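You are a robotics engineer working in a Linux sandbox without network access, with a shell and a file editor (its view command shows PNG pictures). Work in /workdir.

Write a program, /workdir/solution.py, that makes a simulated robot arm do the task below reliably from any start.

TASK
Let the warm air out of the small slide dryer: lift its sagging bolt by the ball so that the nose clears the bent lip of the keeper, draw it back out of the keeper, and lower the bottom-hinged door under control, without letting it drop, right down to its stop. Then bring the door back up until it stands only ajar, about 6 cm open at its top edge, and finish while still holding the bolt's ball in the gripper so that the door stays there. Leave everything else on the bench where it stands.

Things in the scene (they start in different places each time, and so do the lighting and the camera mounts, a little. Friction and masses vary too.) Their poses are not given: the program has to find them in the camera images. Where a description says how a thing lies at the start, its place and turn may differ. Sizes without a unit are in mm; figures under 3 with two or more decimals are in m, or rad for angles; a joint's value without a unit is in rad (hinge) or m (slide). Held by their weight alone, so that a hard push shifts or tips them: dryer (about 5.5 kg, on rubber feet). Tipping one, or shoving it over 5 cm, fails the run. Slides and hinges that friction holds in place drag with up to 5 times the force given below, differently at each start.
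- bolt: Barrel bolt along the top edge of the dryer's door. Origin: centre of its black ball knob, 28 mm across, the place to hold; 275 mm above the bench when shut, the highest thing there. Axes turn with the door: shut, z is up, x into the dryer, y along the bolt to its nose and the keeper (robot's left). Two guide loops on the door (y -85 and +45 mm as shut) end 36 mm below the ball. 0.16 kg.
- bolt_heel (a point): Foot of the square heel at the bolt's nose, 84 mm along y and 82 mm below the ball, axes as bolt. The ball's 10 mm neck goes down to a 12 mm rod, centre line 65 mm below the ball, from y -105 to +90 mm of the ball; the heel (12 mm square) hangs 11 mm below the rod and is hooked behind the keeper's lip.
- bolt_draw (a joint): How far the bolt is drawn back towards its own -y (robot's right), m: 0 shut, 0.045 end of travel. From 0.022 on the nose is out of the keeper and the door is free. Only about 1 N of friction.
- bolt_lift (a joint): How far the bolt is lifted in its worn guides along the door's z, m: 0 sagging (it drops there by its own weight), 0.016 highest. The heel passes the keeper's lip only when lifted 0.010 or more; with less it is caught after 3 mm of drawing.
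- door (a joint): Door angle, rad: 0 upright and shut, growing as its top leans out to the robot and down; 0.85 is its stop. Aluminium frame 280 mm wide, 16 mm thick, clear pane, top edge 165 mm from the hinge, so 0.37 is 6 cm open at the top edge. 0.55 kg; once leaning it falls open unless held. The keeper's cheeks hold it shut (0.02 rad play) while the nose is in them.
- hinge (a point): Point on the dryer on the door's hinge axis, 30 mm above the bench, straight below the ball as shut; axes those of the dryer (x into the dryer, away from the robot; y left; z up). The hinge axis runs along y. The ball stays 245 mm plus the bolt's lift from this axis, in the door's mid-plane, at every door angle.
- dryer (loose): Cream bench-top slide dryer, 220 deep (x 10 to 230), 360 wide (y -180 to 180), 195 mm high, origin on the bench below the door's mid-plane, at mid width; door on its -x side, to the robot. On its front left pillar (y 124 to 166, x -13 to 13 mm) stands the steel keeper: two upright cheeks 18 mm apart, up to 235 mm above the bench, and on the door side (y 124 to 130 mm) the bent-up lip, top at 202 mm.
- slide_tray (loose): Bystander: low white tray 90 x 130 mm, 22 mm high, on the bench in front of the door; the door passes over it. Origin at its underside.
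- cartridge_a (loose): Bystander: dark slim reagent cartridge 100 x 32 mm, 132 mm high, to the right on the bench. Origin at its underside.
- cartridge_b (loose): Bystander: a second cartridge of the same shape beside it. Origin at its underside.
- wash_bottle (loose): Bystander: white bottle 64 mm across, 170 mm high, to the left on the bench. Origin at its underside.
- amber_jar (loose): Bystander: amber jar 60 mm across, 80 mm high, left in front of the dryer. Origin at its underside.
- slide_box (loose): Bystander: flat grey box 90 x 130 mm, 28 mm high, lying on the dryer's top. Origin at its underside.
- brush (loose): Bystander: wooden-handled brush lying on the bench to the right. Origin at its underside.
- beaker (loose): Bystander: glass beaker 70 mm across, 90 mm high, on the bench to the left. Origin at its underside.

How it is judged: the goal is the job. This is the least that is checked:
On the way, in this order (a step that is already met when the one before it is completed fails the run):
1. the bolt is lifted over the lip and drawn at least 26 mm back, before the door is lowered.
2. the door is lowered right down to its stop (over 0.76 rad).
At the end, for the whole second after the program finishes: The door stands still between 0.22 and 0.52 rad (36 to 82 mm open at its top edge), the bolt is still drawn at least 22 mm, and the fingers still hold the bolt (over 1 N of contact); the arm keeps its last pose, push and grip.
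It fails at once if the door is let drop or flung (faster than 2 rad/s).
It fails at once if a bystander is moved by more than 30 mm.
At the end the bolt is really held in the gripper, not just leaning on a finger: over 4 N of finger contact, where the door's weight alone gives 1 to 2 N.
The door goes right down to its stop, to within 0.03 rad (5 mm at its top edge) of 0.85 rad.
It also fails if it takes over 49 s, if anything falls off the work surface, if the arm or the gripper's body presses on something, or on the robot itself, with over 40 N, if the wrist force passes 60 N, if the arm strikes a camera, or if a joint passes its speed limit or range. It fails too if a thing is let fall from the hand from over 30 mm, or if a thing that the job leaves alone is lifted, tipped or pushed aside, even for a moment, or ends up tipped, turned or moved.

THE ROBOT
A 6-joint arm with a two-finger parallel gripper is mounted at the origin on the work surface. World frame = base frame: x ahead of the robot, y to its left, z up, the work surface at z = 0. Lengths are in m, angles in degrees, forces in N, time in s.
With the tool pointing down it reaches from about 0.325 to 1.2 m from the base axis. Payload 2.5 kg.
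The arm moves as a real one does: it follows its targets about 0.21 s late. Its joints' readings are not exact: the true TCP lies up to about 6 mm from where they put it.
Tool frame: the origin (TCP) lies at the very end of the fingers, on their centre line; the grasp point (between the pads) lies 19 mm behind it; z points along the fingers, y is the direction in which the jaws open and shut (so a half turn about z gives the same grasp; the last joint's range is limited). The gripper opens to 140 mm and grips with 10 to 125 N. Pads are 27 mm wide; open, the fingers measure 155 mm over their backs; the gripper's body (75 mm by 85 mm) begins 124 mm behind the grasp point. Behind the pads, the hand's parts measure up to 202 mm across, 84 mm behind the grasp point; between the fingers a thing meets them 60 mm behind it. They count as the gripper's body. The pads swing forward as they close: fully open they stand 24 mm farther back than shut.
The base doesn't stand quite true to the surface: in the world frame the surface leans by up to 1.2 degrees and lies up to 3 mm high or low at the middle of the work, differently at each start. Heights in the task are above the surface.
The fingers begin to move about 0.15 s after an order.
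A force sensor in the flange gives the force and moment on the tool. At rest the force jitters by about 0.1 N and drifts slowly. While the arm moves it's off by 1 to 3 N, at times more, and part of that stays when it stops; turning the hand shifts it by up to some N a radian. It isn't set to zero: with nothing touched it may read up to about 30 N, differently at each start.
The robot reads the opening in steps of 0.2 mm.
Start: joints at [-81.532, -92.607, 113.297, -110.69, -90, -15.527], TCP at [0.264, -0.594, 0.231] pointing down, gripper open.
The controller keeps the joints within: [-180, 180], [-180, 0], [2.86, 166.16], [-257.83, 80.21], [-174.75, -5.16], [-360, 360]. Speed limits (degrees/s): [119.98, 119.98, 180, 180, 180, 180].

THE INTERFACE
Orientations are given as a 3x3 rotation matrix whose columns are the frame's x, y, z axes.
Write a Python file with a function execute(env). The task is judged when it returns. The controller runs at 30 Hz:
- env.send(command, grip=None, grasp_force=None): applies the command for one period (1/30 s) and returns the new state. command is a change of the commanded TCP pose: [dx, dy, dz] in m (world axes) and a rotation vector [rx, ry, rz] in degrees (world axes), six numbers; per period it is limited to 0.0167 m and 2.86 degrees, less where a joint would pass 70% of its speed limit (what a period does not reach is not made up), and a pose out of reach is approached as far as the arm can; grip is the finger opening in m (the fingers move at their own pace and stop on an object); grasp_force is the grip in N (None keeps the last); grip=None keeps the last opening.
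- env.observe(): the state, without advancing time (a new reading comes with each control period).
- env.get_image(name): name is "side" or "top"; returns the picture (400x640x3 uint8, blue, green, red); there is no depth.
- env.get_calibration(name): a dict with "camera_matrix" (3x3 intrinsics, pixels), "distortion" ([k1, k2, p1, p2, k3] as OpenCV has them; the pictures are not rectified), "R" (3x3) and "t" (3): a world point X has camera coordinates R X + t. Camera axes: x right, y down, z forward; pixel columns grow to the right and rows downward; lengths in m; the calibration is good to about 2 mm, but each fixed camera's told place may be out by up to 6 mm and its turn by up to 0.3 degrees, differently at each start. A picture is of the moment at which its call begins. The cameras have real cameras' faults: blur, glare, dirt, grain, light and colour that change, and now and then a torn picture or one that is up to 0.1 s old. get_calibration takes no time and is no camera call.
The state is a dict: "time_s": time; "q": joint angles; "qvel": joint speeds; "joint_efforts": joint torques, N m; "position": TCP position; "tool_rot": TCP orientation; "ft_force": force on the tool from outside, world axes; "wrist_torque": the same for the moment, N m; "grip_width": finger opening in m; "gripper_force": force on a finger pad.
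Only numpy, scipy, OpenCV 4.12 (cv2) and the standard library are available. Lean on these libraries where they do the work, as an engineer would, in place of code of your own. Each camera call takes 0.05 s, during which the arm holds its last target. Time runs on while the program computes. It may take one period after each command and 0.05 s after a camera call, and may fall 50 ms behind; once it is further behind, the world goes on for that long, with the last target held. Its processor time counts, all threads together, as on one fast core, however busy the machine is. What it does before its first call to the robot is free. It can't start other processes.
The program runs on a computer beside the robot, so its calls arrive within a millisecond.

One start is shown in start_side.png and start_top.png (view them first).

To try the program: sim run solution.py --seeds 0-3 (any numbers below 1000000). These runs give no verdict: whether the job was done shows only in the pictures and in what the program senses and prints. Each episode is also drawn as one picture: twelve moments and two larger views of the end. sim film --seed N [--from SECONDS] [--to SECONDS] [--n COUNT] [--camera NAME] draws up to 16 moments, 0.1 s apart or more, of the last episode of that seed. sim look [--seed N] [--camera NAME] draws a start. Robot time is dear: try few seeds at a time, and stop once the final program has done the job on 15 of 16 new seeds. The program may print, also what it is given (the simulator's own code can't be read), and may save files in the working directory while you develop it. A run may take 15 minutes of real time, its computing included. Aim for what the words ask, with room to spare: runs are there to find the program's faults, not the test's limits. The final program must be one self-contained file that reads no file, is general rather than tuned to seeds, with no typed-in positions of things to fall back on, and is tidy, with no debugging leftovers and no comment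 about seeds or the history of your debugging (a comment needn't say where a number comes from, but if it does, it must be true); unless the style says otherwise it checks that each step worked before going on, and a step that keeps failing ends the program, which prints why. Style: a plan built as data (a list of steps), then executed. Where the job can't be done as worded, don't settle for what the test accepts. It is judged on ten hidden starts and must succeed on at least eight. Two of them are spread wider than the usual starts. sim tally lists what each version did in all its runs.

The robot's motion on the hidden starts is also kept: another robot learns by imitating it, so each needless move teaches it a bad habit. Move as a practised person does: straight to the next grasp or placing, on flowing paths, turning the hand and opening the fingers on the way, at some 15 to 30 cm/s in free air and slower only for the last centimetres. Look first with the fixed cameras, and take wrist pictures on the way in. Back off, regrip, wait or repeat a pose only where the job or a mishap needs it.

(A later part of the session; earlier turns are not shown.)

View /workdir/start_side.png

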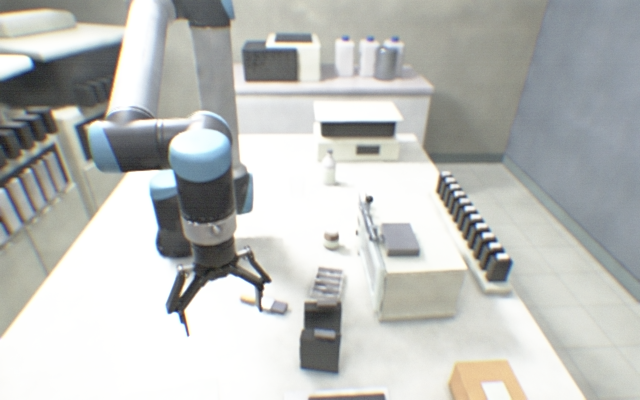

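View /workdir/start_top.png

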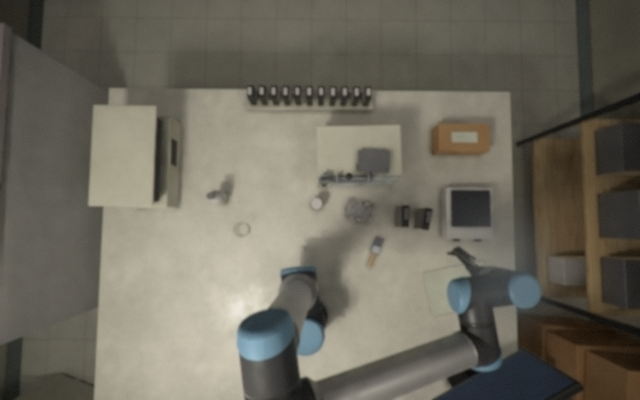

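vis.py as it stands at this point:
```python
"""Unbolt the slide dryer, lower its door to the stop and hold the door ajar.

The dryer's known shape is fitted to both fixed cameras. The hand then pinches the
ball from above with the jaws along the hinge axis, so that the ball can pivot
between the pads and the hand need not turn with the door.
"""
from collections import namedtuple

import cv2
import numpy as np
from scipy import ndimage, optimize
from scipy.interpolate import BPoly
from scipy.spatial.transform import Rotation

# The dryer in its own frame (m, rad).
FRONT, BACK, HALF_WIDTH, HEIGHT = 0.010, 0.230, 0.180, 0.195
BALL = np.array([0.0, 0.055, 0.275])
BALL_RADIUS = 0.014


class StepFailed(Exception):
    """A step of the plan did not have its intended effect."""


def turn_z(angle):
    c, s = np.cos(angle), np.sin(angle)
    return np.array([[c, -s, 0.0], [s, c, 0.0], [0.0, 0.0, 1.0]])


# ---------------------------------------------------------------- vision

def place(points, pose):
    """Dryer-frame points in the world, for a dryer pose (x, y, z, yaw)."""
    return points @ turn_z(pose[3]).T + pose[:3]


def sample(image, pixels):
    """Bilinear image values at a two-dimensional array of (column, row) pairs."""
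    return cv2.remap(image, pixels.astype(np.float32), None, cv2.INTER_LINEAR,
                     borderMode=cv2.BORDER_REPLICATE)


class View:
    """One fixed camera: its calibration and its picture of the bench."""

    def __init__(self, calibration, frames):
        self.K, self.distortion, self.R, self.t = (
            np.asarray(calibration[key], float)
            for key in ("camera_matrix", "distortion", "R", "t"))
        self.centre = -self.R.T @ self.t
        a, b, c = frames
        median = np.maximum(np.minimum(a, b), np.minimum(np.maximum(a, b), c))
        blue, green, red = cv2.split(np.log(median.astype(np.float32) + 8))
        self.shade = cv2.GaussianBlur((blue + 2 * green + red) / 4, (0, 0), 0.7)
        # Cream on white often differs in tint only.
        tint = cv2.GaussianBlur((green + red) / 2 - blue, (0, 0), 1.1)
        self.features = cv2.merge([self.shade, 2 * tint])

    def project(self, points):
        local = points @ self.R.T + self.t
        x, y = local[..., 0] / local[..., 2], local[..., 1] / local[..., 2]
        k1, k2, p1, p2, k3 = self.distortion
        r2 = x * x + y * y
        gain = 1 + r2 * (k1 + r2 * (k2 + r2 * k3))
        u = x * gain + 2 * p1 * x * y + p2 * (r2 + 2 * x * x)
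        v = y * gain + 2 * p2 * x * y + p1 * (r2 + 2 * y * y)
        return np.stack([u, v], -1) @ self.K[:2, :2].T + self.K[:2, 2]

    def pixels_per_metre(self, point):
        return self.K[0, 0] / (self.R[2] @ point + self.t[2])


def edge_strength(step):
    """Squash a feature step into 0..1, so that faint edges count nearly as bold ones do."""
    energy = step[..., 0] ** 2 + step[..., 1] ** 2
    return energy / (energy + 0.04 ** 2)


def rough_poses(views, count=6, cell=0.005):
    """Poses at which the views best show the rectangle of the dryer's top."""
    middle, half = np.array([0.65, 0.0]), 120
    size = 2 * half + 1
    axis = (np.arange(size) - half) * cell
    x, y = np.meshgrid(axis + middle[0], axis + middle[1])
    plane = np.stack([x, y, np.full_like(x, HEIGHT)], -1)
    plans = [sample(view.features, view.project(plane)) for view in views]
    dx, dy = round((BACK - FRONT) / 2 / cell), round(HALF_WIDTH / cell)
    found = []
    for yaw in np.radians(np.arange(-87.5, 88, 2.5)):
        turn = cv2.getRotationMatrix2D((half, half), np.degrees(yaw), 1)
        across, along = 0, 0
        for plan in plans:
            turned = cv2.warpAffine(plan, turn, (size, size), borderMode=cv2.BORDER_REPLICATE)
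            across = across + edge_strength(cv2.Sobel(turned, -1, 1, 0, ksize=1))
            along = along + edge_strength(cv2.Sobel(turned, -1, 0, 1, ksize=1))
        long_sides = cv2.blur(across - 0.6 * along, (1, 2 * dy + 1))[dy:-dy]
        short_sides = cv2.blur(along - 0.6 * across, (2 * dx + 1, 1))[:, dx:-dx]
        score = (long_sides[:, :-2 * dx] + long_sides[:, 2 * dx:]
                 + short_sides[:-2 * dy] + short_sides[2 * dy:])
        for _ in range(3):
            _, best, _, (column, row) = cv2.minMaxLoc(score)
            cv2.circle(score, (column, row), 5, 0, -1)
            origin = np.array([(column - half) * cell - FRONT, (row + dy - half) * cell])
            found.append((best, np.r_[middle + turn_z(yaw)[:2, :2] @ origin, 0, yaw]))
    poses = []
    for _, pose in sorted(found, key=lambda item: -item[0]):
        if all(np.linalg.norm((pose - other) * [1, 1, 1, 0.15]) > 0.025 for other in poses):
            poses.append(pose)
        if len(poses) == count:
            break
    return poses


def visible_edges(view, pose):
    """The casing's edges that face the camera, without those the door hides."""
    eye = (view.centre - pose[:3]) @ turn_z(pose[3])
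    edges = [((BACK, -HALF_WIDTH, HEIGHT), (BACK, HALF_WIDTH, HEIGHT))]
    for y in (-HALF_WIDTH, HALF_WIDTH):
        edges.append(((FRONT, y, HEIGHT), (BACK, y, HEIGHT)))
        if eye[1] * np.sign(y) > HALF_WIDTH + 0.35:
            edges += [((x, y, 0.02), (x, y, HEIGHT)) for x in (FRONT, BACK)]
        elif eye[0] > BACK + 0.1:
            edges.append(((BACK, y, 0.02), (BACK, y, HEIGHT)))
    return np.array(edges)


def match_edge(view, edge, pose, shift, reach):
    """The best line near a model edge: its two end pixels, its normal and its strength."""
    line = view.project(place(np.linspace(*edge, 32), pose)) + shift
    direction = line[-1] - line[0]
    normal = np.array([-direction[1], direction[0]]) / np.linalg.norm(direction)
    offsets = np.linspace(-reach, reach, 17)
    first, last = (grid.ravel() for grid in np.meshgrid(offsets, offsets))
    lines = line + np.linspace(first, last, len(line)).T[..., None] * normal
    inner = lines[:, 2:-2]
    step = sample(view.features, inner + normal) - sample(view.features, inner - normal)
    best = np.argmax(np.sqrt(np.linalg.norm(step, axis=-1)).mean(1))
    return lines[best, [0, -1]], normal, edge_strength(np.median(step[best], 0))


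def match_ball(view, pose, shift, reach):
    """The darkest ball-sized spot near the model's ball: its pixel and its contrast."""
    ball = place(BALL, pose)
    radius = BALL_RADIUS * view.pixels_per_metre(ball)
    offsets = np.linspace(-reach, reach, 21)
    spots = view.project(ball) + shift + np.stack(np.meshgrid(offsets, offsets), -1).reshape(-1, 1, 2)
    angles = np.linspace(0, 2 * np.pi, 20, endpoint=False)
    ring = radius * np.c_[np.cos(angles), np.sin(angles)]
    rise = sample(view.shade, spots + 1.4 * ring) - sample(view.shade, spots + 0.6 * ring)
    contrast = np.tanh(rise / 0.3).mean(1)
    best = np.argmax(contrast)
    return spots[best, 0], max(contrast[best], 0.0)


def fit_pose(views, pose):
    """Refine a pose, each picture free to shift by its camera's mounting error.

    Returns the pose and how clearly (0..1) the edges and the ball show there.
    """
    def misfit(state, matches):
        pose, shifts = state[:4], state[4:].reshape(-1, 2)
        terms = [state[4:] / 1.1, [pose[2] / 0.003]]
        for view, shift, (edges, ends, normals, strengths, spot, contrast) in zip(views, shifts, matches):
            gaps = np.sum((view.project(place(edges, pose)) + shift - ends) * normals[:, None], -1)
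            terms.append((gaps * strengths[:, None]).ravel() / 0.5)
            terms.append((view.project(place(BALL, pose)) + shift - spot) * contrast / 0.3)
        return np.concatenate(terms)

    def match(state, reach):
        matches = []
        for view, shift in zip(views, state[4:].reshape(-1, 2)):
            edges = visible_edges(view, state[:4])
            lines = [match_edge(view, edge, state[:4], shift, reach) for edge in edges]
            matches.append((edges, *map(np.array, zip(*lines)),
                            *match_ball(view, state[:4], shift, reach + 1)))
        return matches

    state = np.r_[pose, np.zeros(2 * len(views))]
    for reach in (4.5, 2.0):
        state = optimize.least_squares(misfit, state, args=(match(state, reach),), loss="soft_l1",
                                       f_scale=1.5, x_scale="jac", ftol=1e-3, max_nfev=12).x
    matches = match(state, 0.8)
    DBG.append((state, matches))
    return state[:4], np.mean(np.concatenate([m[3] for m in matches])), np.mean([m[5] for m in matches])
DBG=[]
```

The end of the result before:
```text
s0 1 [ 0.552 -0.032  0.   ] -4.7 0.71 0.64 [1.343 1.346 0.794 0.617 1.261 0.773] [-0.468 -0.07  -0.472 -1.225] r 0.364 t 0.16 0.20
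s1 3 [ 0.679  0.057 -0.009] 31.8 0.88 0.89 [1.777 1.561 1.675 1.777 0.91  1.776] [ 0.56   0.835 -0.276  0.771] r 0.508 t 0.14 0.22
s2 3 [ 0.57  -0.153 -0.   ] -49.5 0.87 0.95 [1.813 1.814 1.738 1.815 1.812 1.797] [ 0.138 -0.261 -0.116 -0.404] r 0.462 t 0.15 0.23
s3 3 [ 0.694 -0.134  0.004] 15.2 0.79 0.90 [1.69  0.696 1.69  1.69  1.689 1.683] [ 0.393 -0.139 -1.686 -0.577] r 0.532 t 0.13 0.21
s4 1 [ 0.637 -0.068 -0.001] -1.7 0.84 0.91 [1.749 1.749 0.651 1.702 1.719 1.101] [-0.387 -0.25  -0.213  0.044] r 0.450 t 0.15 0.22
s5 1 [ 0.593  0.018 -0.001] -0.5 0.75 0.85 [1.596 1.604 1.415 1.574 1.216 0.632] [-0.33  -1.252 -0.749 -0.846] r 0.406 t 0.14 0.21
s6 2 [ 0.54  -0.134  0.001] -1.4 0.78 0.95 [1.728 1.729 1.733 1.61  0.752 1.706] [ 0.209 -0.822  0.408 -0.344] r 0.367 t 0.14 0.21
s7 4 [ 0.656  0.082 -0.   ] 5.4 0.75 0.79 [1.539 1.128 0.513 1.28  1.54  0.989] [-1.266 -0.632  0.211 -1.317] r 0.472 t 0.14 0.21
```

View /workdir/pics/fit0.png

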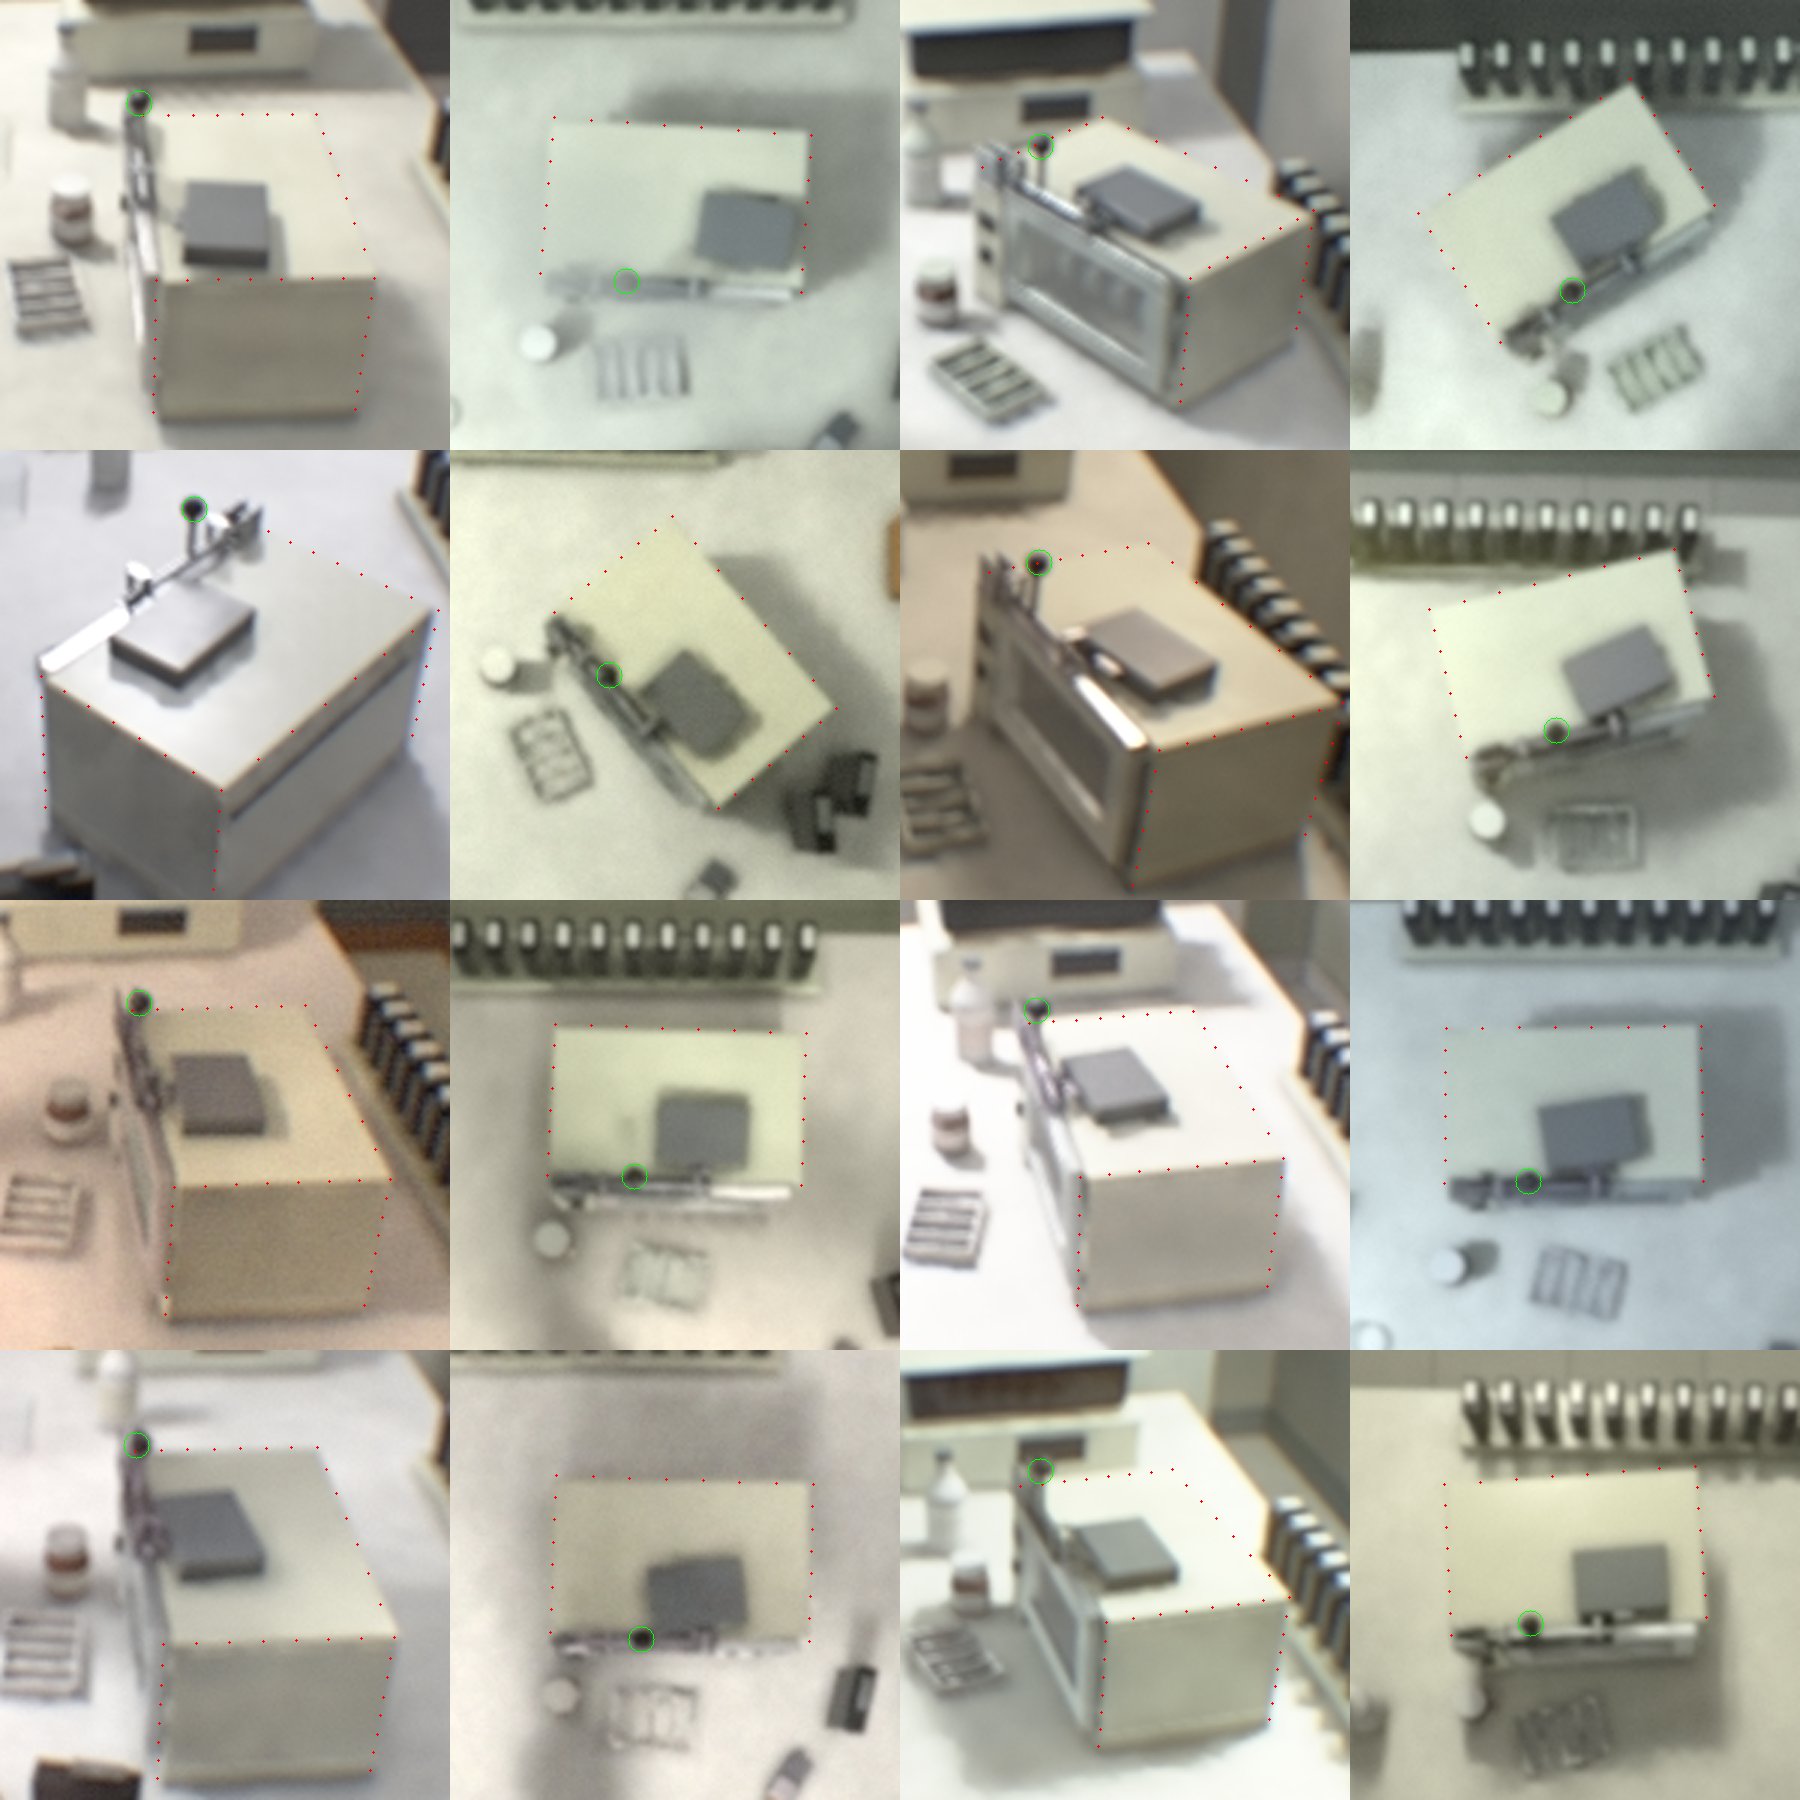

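```bash
cd /workdir; sed -i 's|ravel() / 0.5)|ravel() / 0.8)|' vis.py; cat > mot.py <<'E'


def find_dryer(env):
    names = ("side", "top")
    frames = [[env.get_image(name) for name in names] for _ in range(3)]
    views = [View(env.get_calibration(name), pictures) for name, pictures in zip(names, zip(*frames))]
    best = max((fit_pose(views, pose) for pose in rough_poses(views)), key=lambda fit: fit[1] + fit[2])
    return fit_pose(views, best[0])

DT=1/30
class Arm:
    def __init__(s,env):
        s.env=env; s.state=env.observe(); s.target=s.state['position'].copy(); s.rot=Rotation.from_matrix(s.state['tool_rot']); s.zero=s.state['ft_force'].copy()
    def step(s,p,rot=None,grip=None,f=None):
        rot=s.rot if rot is None else rot
        s.state=s.env.send(np.r_[p-s.target,(rot*s.rot.inv()).as_rotvec(degrees=True)],grip,f); s.target=p.copy(); s.rot=rot
    @property
    def force(s): return s.state['ft_force']-s.zero
def ease(T):
    u=np.linspace(0,1,int(T/DT)+1)[1:]; return u*u*(3-2*u)
def execute(env):
    pose,e,b=find_dryer(env); print(pose,e,b)
    A=turn_z(pose[3]); env.A=A; arm=Arm(env); up=np.array([0,0,1.])
    goal=place(BALL,pose)-0.019*up; p0=arm.target.copy(); r0=arm.rot
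    rv=(Rotation.from_matrix(A@np.diag([1,-1,-1.]))*r0.inv()).as_rotvec()
    c=BPoly(np.array([p0,p0+.3*(goal-p0)+.12*up,goal+.13*up,goal+.09*up,goal])[:,None],[0,1])
    for u in ease(4): arm.step(c(u),Rotation.from_rotvec(rv*min(1,u/.7))*r0,0.066,10)
    for i in range(15): arm.step(arm.target)
    arm.zero=arm.state['ft_force'].copy()
    w=0.066
    for i in range(75):
        fy=arm.force@A[:,1]
        if abs(fy)<2: w=max(0.02,w-0.001)
        arm.step(arm.target+A[:,1]*np.clip(fy*0.001,-.01,.01)*DT,None,w,10)
    for i in range(20): arm.step(arm.target,None,0,40)
    def creep(d,v,lim,mx):
        p=arm.target.copy()
        while np.linalg.norm(arm.target-p)<mx and -arm.force@d<lim: arm.step(arm.target+d*v*DT)
        for i in range(15): arm.step(arm.target)
    g=arm.target.copy()
    creep(up,.006,9,.022)
    p=arm.target.copy()
    for u in ease(.5): arm.step(p-up*.004*u)
    creep(-A[:,1],.02,12,.034)
    h=arm.target.copy(); h[2]=g[2]-.245; R0=arm.target[2]-h[2]
    arc=lambda a,r:h+r*(np.cos(a)*up-np.sin(a)*A[:,0])
    for u in ease(4): arm.step(arc(.78*u,R0+(.253-R0)*min(1,u*4)))
    a=.78
    while a<.92 and arm.force@(np.sin(a)*up+np.cos(a)*A[:,0])<5: a+=.03*DT; arm.step(arc(a,.253))
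    print(a)
    for i in range(15): arm.step(arm.target)
    for u in ease(2): arm.step(arc(a+(.37-a)*u,.253))
    for i in range(15): arm.step(arm.target)
E
cat > wrap.py <<'E'


import pickle as _p
_execute=execute
class _Env:
    def __init__(s,e): s.e=e; s.log=[]; s.img={'side':[],'top':[]}; s.c=e.observe()['position'].copy()
    def observe(s): return s.e.observe()
    def get_calibration(s,n): return s.e.get_calibration(n)
    def get_image(s,n):
        i=s.e.get_image(n); s.img[n].append(i); return i
    def send(s,c,grip=None,grasp_force=None):
        st=s.e.send(c,grip,grasp_force); s.c=s.c+np.array(c[:3]); s.log.append(dict(st,cmd=s.c,g=grip)); return st
def execute(env):
    e=_Env(env)
    try: _execute(e)
    finally:
        cal={n:env.get_calibration(n) for n in e.img}; key='%05d'%(-cal['side']['t'][0]*1e5)
        _p.dump(dict(cal=cal,img=e.img,log=e.log,end={n:env.get_image(n) for n in e.img}),open('data/r%s.pkl'%key,'wb')); print('key',key)
E
cat > pl.py <<'E'
import pickle,sys,numpy as np,cv2
def panel(t,Y,name,W=1500,H=230):
    im=np.full((H,W,3),255,'u1'); Y=np.array(Y).reshape(len(t),-1); lo,hi=Y.min(),Y.max()+1e-9
    X=lambda v:60+(v-t[0])/(t[-1]-t[0])*(W-70); Z=lambda v:H-20-(v-lo)/(hi-lo)*(H-35)
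    for s in range(int(t[0])+1,int(t[-1])+1): cv2.line(im,(int(X(s)),0),(int(X(s)),H),(225,)*3); cv2.putText(im,str(s),(int(X(s)),H-4),0,.4,(0,0,0))
    st=10**np.floor(np.log10((hi-lo)/2)); st*=2 if (hi-lo)/st>10 else 1
    for v in np.arange(np.ceil(lo/st)*st,hi,st): cv2.line(im,(60,int(Z(v))),(W,int(Z(v))),(225,)*3); cv2.putText(im,'%.3g'%round(v,6),(2,int(Z(v))),0,.4,(0,0,0))
    for y,c in zip(Y.T,[(0,0,255),(0,160,0),(255,0,0)]): cv2.polylines(im,[np.c_[X(t),Z(y)].astype('i4')],0,c,1,16)
    cv2.putText(im,name,(70,14),0,.5,(0,0,0)); return im
def load(k):
    L=pickle.load(open(f'data/r{k}.pkl','rb'))['log']; g=lambda n:np.array([l[n] for l in L])
    y=-L[-1]['tool_rot'][:,1]; A=np.c_[np.cross(y,[0,0,1]),y,[0,0,1]]
    return g,A
if __name__=='__main__':
  if len(sys.argv)==2:
    g,A=load(sys.argv[1]); t=g('time_s'); F=(g('ft_force')-g('ft_force')[0])@A; M=(g('wrist_torque')-g('wrist_torque')[0])@A
    i=np.argmax(g('grip_width')<.05); P=(g('position')-g('position')[i])@A*1e3
    ims=[panel(t,F,'F'),panel(t,M,'M'),panel(t,np.clip(P,-50,30),'P'),panel(t,np.clip((g('cmd')-g('position'))@A*1e3,-5,5),'cmd-pos'),panel(t,np.c_[np.minimum(g('grip_width')*1e3,70),g('gripper_force')],'grip'),panel(t,np.linalg.norm(np.gradient(P,t,axis=0),axis=1),'speed')]
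  else:
    ims=[]
    for k in sys.argv[1:]:
        g,A=load(k); ims.append(panel(g('time_s'),(g('ft_force')-g('ft_force')[0])@A,k))
  cv2.imwrite('pics/plot.png',np.vstack(ims))
E
cat vis.py mot.py wrap.py > dev.py; sim run dev.py --seeds 0; python3 pl.py 54085; ls pics
```

View /workdir/pics/plot.png

```text
seed 0: ran (25.57 s, 0.34 s of it while the program computed)
  peaks (forces smoothed over 0.04 s; joint_speed as a share of its limit): {'wrist_N': 16.87, 'joint_speed': 0.35}
  printed:
    [ 0.5545345  -0.03128719 -0.00113181 -0.05755421] 0.70994556 0.6362279
    0.8570000000000001
    key 54085
seed 0 drawn, picture: /workdir/pics/film_9_0.png
1 run
all_side.png
all_top.png
film_9_0.png
fit0.png
plot.png
z_side0.png
z_side4.png
z_top0.png
z_top4.png
```

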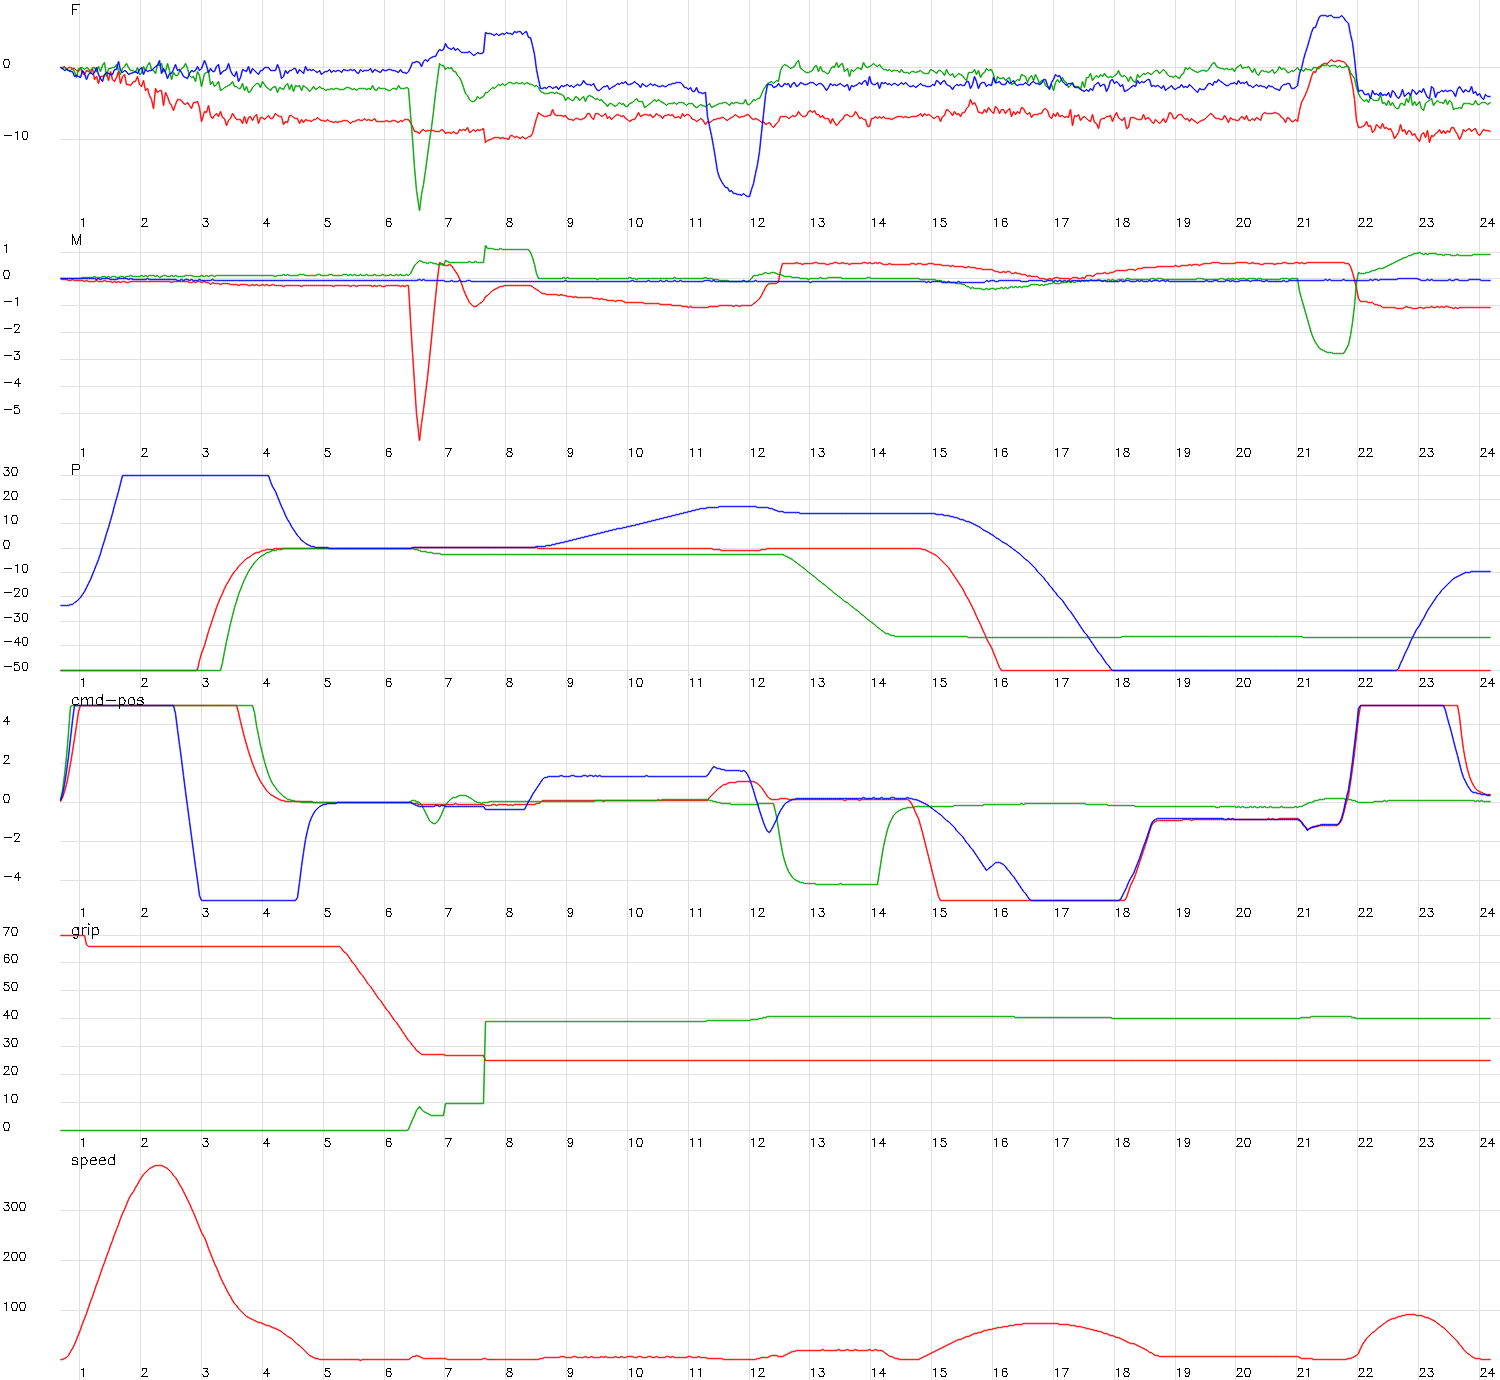

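View /workdir/pics/film_9_0.png

```bash
cd /workdir; python3 -c "
from pl import *
np.set_printoptions(precision=3,suppress=True,linewidth=190)
g,A=load('54085');t=g('time_s');i=np.argmax(t>6.2)
for j in np.where((t>6.3)&(t<7.1)|(t>20.9)&(t<21.4)|(t>11.2)&(t<11.6))[0]: print('%.2f'%t[j],(g('ft_force')[j]-g('ft_force')[i])@A,(g('wrist_torque')[j]-g('wrist_torque')[i])@A,(g('position')[j]-g('position')[i])@A*1e3,(g('cmd')[j]-g('position')[i])@A*1e3,g('grip_width')[j],g('g')[j])
"; OMP_NUM_THREADS=1 python3 tv.py vis
```

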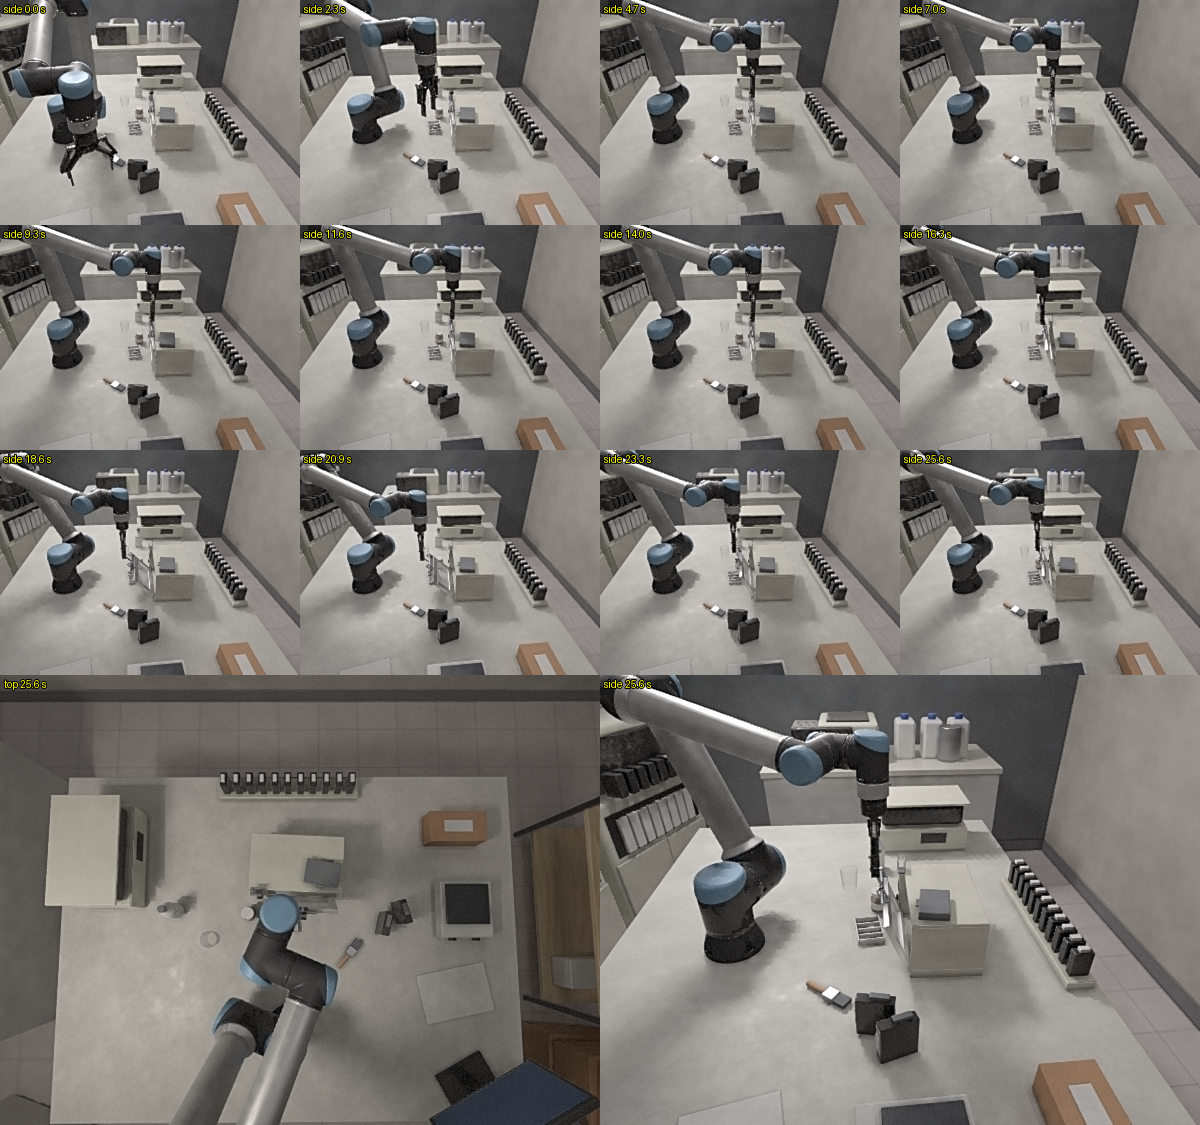

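```text
6.31 [-0.07   0.017 -0.071] [ 0.014 -0.007 -0.001] [-0.003 -0.02  -0.004] [-0.008 -0.006 -0.006] 0.035464 0.030999999999999972
6.34 [ 0.252  0.022 -0.046] [-0.005 -0.012  0.003] [-0.003 -0.018 -0.009] [-0.008 -0.009 -0.006] 0.034224000000000004 0.02999999999999997
6.38 [ 0.305  0.212 -0.163] [ 0.003  0.005 -0.01 ] [-0.006 -0.009 -0.003] [-0.008 -0.012 -0.006] 0.033232000000000005 0.02899999999999997
6.41 [0.188 0.138 0.077] [ 0.002 -0.007 -0.016] [-0.005 -0.016 -0.   ] [-0.008 -0.008 -0.006] 0.032240000000000005 0.02799999999999997
6.44 [-0.222 -3.538  0.566] [-1.294  0.057  0.001] [ 0.002 -0.062 -0.001] [-0.008 -0.007 -0.006] 0.031496 0.02699999999999997
6.47 [-0.73  -6.781  1.357] [-2.487  0.203  0.011] [ 0.031 -0.251  0.056] [-0.008 -0.128 -0.006] 0.030504 0.02699999999999997
6.51 [ -1.366 -10.884   1.247] [-3.612  0.335  0.01 ] [ 0.045 -0.468  0.101] [-0.008 -0.357 -0.006] 0.029512 0.02699999999999997
6.54 [ -1.342 -13.952   1.376] [-4.737  0.433  0.   ] [ 0.068 -0.729  0.155] [-0.008 -0.691 -0.006] 0.02852 0.02699999999999997
6.58 [ -1.62  -16.675   1.355] [-5.73   0.535  0.017] [ 0.084 -1.     0.191] [-0.008 -1.024 -0.006] 0.027776000000000002 0.02699999999999997
6.61 [ -1.205 -14.569   0.789] [-5.118  0.494  0.01 ] [ 0.09  -1.259  0.217] [-0.008 -1.357 -0.006] 0.027280000000000002 0.02699999999999997
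6.64 [ -1.141 -13.194   1.481] [-4.592  0.465  0.016] [ 0.089 -1.384  0.213] [-0.008 -1.691 -0.006] 0.027280000000000002 0.02699999999999997
6.67 [ -1.359 -11.166   1.682] [-4.018  0.47   0.006] [ 0.096 -1.491  0.208] [-0.008 -2.024 -0.006] 0.027280000000000002 0.02699999999999997
6.71 [-1.221 -9.192  1.466] [-3.397  0.439  0.007] [ 0.09  -1.615  0.206] [-0.008 -2.357 -0.006] 0.027280000000000002 0.02699999999999997
6.74 [-1.301 -7.105  1.853] [-2.701  0.453 -0.002] [ 0.095 -1.735  0.199] [-0.008 -2.667 -0.006] 0.027280000000000002 0.02699999999999997
6.78 [-1.274 -5.247  1.998] [-1.945  0.448 -0.005] [ 0.091 -1.863  0.188] [-0.008 -2.907 -0.006] 0.027280000000000002 0.02699999999999997
6.81 [-1.26  -3.113  2.093] [-1.192  0.427 -0.013] [ 0.074 -1.984  0.179] [-0.008 -3.085 -0.006] 0.027280000000000002 0.02699999999999997
6.84 [-1.394 -0.559  2.171] [-0.434  0.42  -0.008] [ 0.078 -2.111  0.168] [-0.008 -3.193 -0.006] 0.027280000000000002 0.02699999999999997
6.88 [-1.385  1.46   2.637] [ 0.266  0.404 -0.019] [ 0.083 -2.221  0.173] [-0.008 -3.215 -0.006] 0.027280000000000002 0.025999999999999968
6.91 [-1.464  3.527  3.032] [ 0.857  0.386 -0.016] [ 0.083 -2.326  0.177] [-0.008 -3.169 -0.006] 0.027280000000000002 0.024999999999999967
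6.94 [-1.176  3.205  3.013] [ 0.821  0.383 -0.009] [ 0.07  -2.451  0.165] [-0.008 -3.055 -0.006] 0.027280000000000002 0.024999999999999967
6.97 [-1.217  3.179  3.043] [ 0.798  0.352 -0.013] [ 0.07  -2.572  0.159] [-0.008 -2.951 -0.006] 0.027280000000000002 0.024999999999999967
7.01 [-1.701  2.63   3.93 ] [ 0.764  0.55  -0.034] [ 0.077 -2.672  0.178] [-0.008 -2.849 -0.006] 0.026784000000000002 0.024999999999999967
7.04 [-1.517  2.994  3.385] [ 0.779  0.483 -0.022] [ 0.086 -2.74   0.197] [-0.008 -2.764 -0.006] 0.026784000000000002 0.024999999999999967
7.08 [-1.479  2.893  3.218] [ 0.781  0.465 -0.039] [ 0.076 -2.764  0.193] [-0.008 -2.668 -0.006] 0.026784000000000002 0.024999999999999967
11.21 [ 0.331 -2.069 -2.818] [-0.799 -0.124 -0.022] [-0.104 -2.744 16.046] [-0.008 -2.6   17.394] 0.025048 None
11.24 [ 0.277 -2.332 -3.01 ] [-0.813 -0.123 -0.023] [-0.104 -2.754 16.239] [-0.008 -2.6   17.594] 0.025048 None
11.28 [-0.461 -2.43  -2.777] [-0.811 -0.114 -0.017] [-0.095 -2.753 16.449] [-0.008 -2.6   17.794] 0.025048 None
11.31 [-0.092 -2.317 -6.126] [-0.787 -0.134 -0.019] [-0.124 -2.741 16.612] [-0.008 -2.601 17.994] 0.025048 None
11.34 [-0.129 -1.955 -7.479] [-0.78  -0.123 -0.015] [-0.249 -2.718 16.657] [-0.008 -2.601 18.194] 0.025048 None
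11.38 [-0.085 -2.598 -8.805] [-0.771 -0.13  -0.028] [-0.347 -2.688 16.707] [-0.008 -2.601 18.394] 0.025048 None
11.41 [  0.296  -2.409 -10.25 ] [-0.773 -0.156 -0.02 ] [-0.46  -2.669 16.753] [-0.008 -2.601 18.594] 0.025048 None
11.44 [  0.195  -2.293 -11.952] [-0.759 -0.183 -0.023] [-0.566 -2.637 16.788] [-0.008 -2.601 18.594] 0.025048 None
11.47 [  0.386  -2.075 -13.669] [-0.755 -0.182 -0.028] [-0.669 -2.618 16.839] [-0.008 -2.601 18.594] 0.025048 None
11.51 [  0.375  -1.985 -14.565] [-0.744 -0.191 -0.037] [-0.768 -2.591 16.876] [-0.008 -2.601 18.594] 0.025048 None
11.54 [  0.484  -1.946 -15.107] [-0.739 -0.21  -0.033] [-0.844 -2.573 16.893] [-0.008 -2.601 18.594] 0.025048 None
11.57 [  0.482  -1.911 -15.514] [-0.731 -0.209 -0.028] [-0.909 -2.563 16.919] [-0.008 -2.601 18.594] 0.025048 None
20.91 [ 0.015  2.607 -2.338] [ 0.838 -0.123 -0.007] [-189.083  -36.356  -76.972] [-189.913  -36.596  -77.841] 0.025048 None
20.94 [ 0.015  2.402 -2.266] [ 0.853 -0.134 -0.011] [-189.25   -36.359  -77.157] [-190.08   -36.596  -78.031] 0.025048 None
20.98 [ 0.255  2.717 -2.175] [ 0.857 -0.131 -0.008] [-189.424  -36.367  -77.354] [-190.247  -36.596  -78.221] 0.025048 None
21.01 [-0.078  2.966 -1.935] [ 0.868 -0.144 -0.019] [-189.587  -36.356  -77.542] [-190.414  -36.596  -78.411] 0.025048 None
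21.04 [ 1.511  2.618 -0.218] [ 0.853 -0.624 -0.021] [-189.713  -36.367  -77.695] [-190.58   -36.596  -78.601] 0.025048 None
21.07 [2.559 2.739 0.476] [ 0.857 -0.87  -0.01 ] [-189.747  -36.409  -77.767] [-190.746  -36.596  -78.792] 0.025048 None
21.11 [3.152 2.478 1.756] [ 0.853 -1.128 -0.012] [-189.78   -36.448  -77.82 ] [-190.913  -36.596  -78.983] 0.025048 None
21.14 [3.754 2.78  2.61 ] [ 0.854 -1.401 -0.019] [-189.836  -36.488  -77.895] [-191.078  -36.596  -79.174] 0.025048 None
21.18 [4.33  2.658 3.547] [ 0.871 -1.648 -0.002] [-189.871  -36.537  -77.952] [-191.244  -36.596  -79.365] 0.025048 None
21.21 [5.254 2.707 4.447] [ 0.873 -1.924 -0.005] [-189.909  -36.578  -78.008] [-191.244  -36.596  -79.365] 0.025048 None
21.24 [6.134 2.596 5.409] [ 0.862 -2.168  0.009] [-189.951  -36.618  -78.071] [-191.244  -36.596  -79.365] 0.025048 None
21.27 [6.83  3.02  6.134] [ 0.86  -2.373 -0.002] [-189.985  -36.649  -78.127] [-191.244  -36.596  -79.365] 0.025048 None
21.31 [6.716 2.907 6.122] [ 0.866 -2.525  0.01 ] [-190.006  -36.684  -78.156] [-191.244  -36.596  -79.365] 0.025048 None
21.34 [7.376 2.88  6.971] [ 0.871 -2.62   0.014] [-190.022  -36.713  -78.176] [-191.244  -36.596  -79.365] 0.025048 None
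21.38 [7.567 2.864 7.68 ] [ 0.865 -2.723  0.001] [-190.042  -36.737  -78.209] [-191.244  -36.596  -79.365] 0.025048 None
r54085 0 [ 0.555 -0.03  -0.001] -3.3 0.71 0.64 [1.347 1.342 0.769 0.605 1.337 0.745] [-0.552  0.042  0.309 -0.646] r 0.366 t 0.14 0.19
s0 0 [ 0.555 -0.03  -0.001] -3.2 0.71 0.64 [1.343 1.339 0.769 0.609 1.336 0.749] [-0.546  0.028  0.31  -0.645] r 0.366 t 0.14 0.19
s1 3 [ 0.68   0.057 -0.006] 31.9 0.89 0.89 [1.776 1.564 1.677 1.781 0.903 1.776] [ 0.694  1.416 -0.296  0.919] r 0.508 t 0.12 0.21
s2 3 [ 0.57  -0.154  0.   ] -49.3 0.87 0.95 [1.815 1.813 1.777 1.815 1.815 1.805] [-0.178 -0.376 -0.029 -0.39 ] r 0.461 t 0.15 0.23
s3 3 [ 0.695 -0.132  0.002] 15.4 0.79 0.90 [1.693 0.675 1.694 1.694 1.693 1.687] [ 0.175  0.104 -1.157 -0.415] r 0.532 t 0.14 0.21
s4 1 [ 0.637 -0.067 -0.   ] -2.0 0.84 0.91 [1.748 1.752 0.651 1.699 1.743 1.617] [-0.199 -0.271 -0.007  0.007] r 0.450 t 0.14 0.21
s5 1 [ 0.595  0.02  -0.001] -0.9 0.75 0.85 [1.59  1.6   1.5   1.575 1.233 0.799] [-0.223 -0.814 -0.092 -0.467] r 0.408 t 0.15 0.21
s6 1 [ 0.544 -0.132  0.   ] -0.6 0.78 0.95 [1.726 1.726 1.723 1.691 0.746 1.71 ] [ 0.494 -0.683  0.935  0.555] r 0.371 t 0.13 0.21
s7 0 [ 0.656  0.082 -0.   ] 5.5 0.75 0.78 [1.539 1.108 0.56  1.265 1.535 0.994] [-1.245 -0.435  0.314 -1.282] r 0.472 t 0.14 0.20
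```

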